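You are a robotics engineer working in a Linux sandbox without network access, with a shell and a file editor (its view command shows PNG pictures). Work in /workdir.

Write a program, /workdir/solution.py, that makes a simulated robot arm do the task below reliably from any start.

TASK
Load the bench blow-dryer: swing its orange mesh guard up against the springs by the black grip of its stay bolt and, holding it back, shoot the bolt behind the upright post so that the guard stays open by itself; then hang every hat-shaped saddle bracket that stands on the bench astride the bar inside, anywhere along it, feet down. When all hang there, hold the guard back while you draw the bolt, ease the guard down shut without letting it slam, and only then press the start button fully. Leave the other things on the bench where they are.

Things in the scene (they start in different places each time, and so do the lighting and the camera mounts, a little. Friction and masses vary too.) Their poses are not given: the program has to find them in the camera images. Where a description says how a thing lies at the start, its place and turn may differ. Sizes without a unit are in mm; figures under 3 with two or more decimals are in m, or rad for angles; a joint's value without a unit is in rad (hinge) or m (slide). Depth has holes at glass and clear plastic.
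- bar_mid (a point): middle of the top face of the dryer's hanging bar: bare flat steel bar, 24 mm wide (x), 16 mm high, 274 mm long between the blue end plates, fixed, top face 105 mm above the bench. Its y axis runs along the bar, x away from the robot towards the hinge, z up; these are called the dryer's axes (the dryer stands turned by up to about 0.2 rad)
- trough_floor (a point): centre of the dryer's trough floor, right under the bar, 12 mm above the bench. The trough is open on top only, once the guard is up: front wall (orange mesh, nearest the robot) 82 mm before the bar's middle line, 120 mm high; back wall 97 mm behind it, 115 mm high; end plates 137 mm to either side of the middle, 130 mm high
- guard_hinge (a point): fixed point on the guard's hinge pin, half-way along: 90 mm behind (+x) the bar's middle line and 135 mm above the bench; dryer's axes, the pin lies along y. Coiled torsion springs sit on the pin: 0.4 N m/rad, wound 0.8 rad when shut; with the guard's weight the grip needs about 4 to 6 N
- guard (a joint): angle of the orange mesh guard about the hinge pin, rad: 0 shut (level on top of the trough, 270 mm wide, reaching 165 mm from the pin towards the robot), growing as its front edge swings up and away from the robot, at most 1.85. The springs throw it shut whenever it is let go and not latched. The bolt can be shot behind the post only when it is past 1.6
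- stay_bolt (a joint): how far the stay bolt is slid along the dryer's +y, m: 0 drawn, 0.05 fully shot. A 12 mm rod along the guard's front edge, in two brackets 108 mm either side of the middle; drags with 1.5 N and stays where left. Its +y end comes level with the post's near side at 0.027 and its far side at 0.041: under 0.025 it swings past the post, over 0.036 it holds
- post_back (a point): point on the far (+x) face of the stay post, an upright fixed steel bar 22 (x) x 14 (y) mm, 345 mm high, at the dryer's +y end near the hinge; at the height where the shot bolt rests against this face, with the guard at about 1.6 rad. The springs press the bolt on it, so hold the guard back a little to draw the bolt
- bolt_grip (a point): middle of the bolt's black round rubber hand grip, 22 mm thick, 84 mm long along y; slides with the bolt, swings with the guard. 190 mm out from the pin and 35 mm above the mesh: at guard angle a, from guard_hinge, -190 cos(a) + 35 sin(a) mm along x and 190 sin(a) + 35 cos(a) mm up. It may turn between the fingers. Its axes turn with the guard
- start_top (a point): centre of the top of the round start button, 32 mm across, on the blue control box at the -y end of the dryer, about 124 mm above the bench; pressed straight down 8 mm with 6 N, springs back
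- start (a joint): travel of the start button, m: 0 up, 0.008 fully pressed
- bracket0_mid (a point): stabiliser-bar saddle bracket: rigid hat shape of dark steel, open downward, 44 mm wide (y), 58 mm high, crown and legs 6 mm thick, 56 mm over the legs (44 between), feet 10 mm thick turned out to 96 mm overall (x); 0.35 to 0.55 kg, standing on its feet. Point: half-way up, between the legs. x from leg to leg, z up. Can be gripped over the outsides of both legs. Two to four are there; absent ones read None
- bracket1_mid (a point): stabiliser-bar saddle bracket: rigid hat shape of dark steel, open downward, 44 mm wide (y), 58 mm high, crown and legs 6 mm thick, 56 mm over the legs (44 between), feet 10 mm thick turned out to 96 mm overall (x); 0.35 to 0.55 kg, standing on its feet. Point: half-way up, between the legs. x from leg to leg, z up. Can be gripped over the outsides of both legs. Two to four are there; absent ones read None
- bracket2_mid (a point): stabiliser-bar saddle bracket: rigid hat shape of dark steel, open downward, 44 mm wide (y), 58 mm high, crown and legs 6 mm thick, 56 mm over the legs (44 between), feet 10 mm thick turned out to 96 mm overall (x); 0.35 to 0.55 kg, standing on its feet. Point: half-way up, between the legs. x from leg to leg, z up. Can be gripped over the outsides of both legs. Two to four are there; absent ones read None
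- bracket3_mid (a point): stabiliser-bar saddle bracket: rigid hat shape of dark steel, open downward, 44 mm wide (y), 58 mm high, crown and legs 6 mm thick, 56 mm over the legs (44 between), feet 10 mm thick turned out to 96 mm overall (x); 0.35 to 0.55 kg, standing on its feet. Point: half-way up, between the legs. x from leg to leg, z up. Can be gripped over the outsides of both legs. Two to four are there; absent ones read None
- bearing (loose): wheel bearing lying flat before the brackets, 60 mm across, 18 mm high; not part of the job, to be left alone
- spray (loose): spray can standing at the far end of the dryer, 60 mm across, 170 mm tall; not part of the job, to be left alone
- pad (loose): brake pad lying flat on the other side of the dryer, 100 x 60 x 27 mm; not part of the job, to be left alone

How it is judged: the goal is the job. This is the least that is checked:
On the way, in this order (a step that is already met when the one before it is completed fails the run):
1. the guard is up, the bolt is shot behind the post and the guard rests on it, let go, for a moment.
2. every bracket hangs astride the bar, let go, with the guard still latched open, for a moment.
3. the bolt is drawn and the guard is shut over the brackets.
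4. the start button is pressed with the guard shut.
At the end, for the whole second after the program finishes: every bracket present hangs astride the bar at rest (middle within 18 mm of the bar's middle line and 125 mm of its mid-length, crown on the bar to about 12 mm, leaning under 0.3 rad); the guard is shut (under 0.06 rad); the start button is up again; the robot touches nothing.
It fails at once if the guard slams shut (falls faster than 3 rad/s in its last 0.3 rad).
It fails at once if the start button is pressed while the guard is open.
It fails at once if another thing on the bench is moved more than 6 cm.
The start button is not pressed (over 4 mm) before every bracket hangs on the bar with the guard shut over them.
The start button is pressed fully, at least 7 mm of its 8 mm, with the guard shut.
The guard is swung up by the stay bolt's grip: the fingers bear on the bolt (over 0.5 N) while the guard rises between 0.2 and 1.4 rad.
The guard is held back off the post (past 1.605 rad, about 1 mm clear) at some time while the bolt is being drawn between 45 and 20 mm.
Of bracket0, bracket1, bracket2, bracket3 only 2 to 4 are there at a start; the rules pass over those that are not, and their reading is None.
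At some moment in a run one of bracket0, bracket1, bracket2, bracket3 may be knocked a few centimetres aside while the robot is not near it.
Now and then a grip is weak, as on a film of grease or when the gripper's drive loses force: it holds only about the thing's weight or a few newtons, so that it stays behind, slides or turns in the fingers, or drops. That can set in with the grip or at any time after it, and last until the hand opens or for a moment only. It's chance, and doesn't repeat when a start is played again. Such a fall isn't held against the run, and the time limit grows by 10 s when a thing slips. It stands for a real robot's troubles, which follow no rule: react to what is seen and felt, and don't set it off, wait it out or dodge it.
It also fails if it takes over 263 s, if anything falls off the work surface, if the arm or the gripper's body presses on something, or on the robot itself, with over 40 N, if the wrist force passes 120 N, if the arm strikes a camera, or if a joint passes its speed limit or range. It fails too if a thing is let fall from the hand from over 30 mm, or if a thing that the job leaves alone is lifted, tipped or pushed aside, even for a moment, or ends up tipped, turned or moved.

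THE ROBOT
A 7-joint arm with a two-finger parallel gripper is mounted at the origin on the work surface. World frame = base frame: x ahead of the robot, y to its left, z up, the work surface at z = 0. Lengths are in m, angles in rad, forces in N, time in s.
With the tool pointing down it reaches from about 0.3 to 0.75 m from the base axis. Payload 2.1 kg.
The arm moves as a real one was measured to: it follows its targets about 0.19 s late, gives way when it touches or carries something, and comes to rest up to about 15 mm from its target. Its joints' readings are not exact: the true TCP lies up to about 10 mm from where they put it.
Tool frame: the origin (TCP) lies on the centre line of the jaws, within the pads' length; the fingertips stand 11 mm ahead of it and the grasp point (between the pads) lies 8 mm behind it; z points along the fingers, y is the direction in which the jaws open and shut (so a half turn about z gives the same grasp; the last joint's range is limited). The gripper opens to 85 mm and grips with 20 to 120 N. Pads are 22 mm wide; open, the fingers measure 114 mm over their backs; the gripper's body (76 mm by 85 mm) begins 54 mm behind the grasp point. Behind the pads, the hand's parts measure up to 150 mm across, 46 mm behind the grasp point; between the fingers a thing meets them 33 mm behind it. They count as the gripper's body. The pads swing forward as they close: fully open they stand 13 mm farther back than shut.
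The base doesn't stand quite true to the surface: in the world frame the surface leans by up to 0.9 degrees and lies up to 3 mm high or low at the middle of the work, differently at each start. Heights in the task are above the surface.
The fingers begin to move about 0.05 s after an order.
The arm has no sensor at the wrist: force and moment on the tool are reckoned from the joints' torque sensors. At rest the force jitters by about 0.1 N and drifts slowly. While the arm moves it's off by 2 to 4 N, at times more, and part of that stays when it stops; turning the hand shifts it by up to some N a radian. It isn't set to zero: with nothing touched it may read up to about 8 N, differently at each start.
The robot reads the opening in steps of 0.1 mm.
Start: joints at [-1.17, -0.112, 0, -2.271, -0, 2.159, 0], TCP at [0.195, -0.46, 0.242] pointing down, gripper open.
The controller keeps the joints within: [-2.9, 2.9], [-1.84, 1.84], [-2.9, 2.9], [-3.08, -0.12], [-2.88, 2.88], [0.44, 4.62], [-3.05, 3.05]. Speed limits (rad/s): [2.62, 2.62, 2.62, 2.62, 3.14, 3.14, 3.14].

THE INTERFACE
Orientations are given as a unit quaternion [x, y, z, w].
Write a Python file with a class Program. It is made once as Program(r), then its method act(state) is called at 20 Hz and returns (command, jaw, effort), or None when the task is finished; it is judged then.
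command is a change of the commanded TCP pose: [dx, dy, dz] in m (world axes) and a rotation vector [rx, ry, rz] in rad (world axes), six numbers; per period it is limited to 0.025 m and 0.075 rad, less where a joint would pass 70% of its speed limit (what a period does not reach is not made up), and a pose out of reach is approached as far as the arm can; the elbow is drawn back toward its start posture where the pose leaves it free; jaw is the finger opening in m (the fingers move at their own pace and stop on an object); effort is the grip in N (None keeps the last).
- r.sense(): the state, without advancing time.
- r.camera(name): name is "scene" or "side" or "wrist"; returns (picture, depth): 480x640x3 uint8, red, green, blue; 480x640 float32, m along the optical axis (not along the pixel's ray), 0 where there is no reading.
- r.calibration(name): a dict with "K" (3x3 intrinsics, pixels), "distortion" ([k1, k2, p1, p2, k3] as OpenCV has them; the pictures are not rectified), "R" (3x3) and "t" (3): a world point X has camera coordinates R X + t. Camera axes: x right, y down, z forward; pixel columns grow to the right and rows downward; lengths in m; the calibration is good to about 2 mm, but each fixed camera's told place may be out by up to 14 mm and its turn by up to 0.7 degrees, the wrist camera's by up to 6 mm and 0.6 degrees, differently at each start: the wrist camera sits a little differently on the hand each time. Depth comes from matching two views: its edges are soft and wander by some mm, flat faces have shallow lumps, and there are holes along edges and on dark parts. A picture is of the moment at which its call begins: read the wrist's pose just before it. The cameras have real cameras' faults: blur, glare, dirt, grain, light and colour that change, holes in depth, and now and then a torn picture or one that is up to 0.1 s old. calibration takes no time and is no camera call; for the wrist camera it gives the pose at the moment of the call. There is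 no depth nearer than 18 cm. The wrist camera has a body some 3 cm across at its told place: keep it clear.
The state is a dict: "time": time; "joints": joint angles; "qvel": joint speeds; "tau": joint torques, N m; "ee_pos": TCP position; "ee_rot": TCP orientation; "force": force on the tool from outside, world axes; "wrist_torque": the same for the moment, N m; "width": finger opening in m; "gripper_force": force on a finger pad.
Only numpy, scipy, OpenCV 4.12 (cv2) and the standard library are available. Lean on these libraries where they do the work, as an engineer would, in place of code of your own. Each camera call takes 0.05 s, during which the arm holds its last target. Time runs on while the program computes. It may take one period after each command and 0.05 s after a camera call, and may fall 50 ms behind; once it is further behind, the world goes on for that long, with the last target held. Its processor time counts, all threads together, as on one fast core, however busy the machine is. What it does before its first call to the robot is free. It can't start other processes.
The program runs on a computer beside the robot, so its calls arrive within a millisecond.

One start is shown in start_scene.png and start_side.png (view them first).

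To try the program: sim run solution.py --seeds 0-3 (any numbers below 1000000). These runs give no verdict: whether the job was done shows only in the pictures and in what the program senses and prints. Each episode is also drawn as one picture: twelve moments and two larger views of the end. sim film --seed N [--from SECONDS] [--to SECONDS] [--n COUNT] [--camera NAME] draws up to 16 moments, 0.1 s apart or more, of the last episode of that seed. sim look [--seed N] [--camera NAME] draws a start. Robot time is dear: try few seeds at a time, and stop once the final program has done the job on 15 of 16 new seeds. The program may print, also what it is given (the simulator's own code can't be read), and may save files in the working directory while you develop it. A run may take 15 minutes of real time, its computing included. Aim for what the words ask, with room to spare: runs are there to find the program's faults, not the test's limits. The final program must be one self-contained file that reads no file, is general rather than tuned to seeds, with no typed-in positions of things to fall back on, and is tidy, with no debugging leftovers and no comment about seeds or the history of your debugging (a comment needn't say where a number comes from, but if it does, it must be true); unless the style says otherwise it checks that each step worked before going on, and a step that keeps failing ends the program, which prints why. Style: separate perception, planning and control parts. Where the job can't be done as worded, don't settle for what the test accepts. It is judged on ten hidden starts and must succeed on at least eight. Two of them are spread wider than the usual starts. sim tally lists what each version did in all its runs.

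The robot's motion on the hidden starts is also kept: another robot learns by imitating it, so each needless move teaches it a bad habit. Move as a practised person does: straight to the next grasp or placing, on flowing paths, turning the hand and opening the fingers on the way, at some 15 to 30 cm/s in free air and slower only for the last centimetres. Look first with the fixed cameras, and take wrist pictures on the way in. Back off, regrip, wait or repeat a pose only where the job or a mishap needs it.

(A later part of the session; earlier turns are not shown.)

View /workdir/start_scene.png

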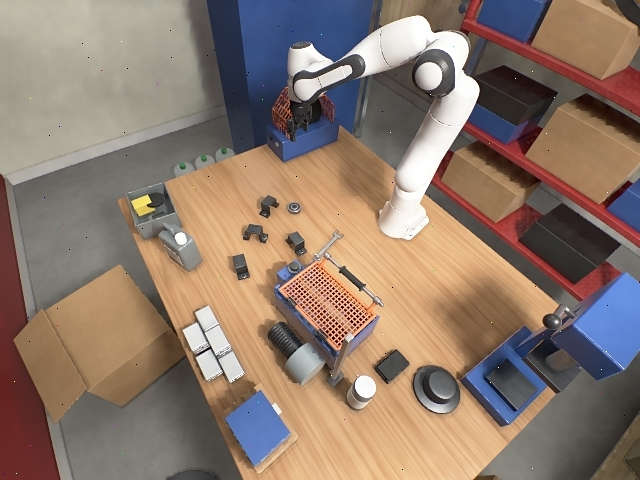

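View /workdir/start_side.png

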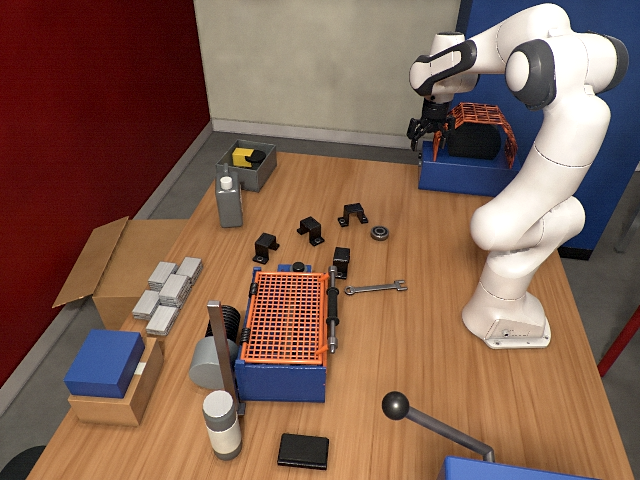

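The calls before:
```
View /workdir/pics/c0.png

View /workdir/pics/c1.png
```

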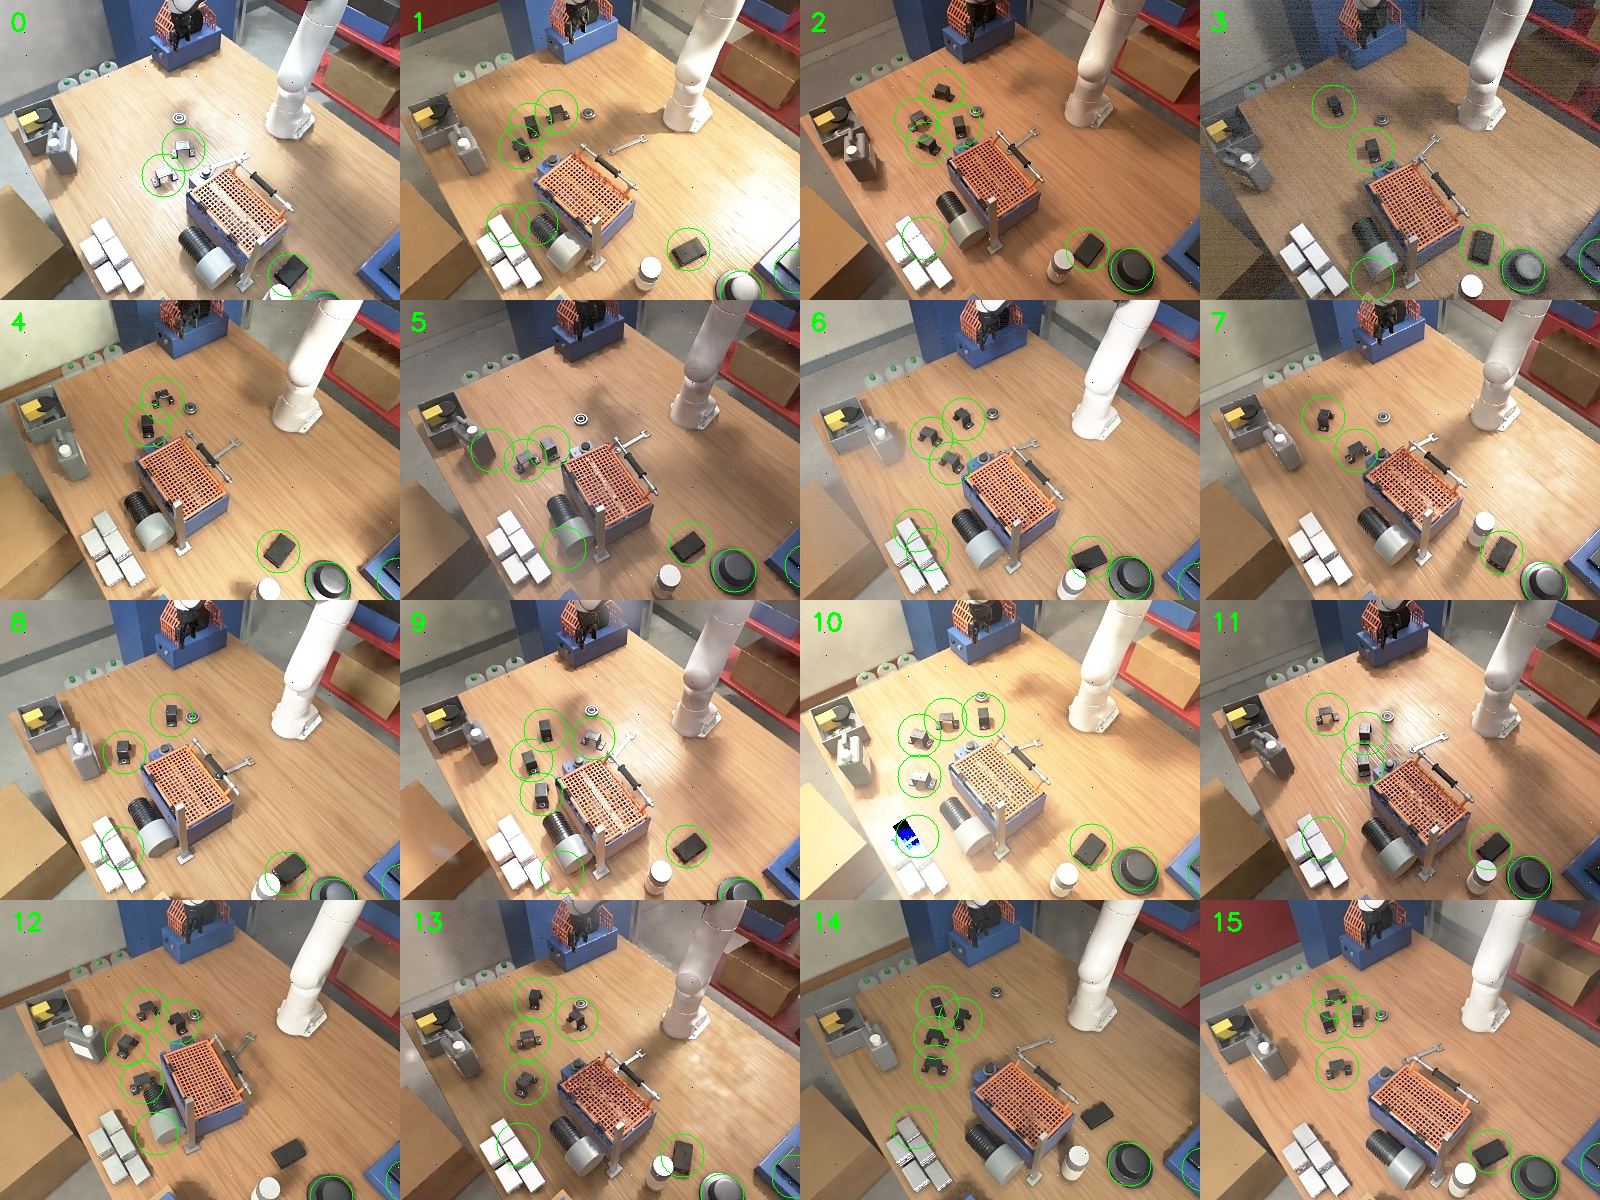

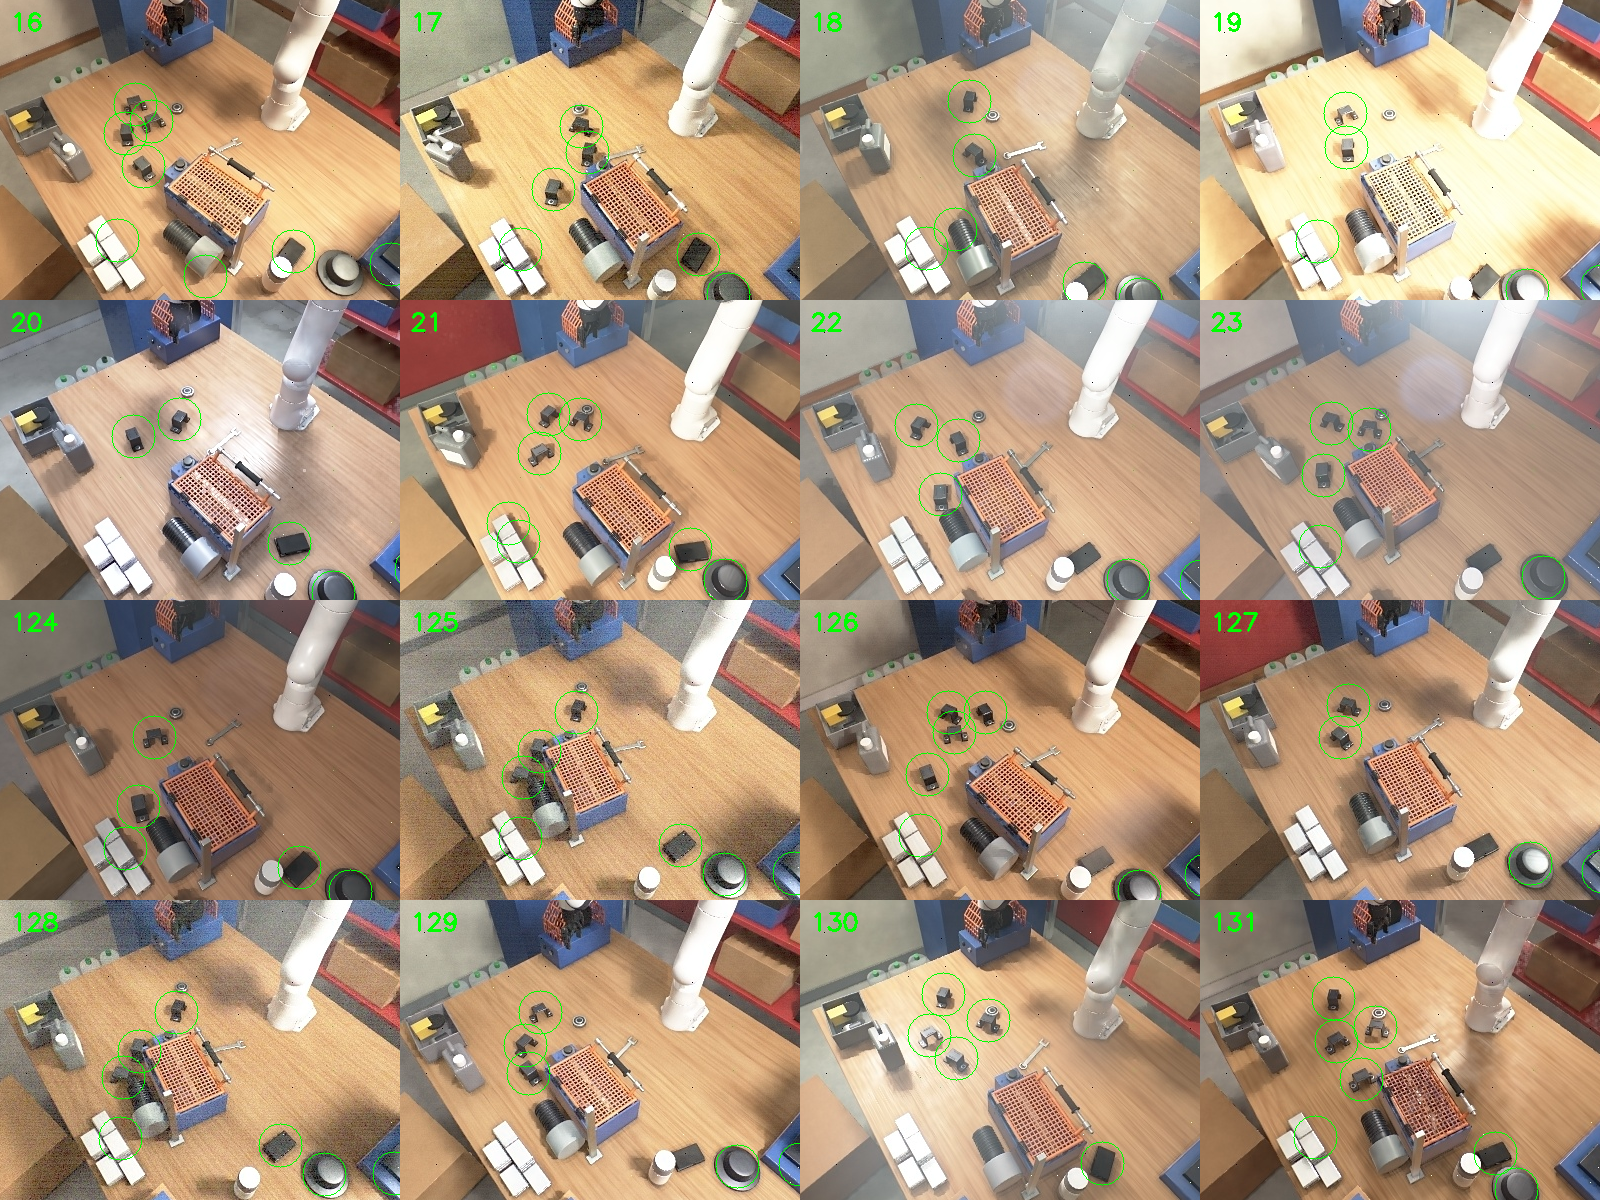

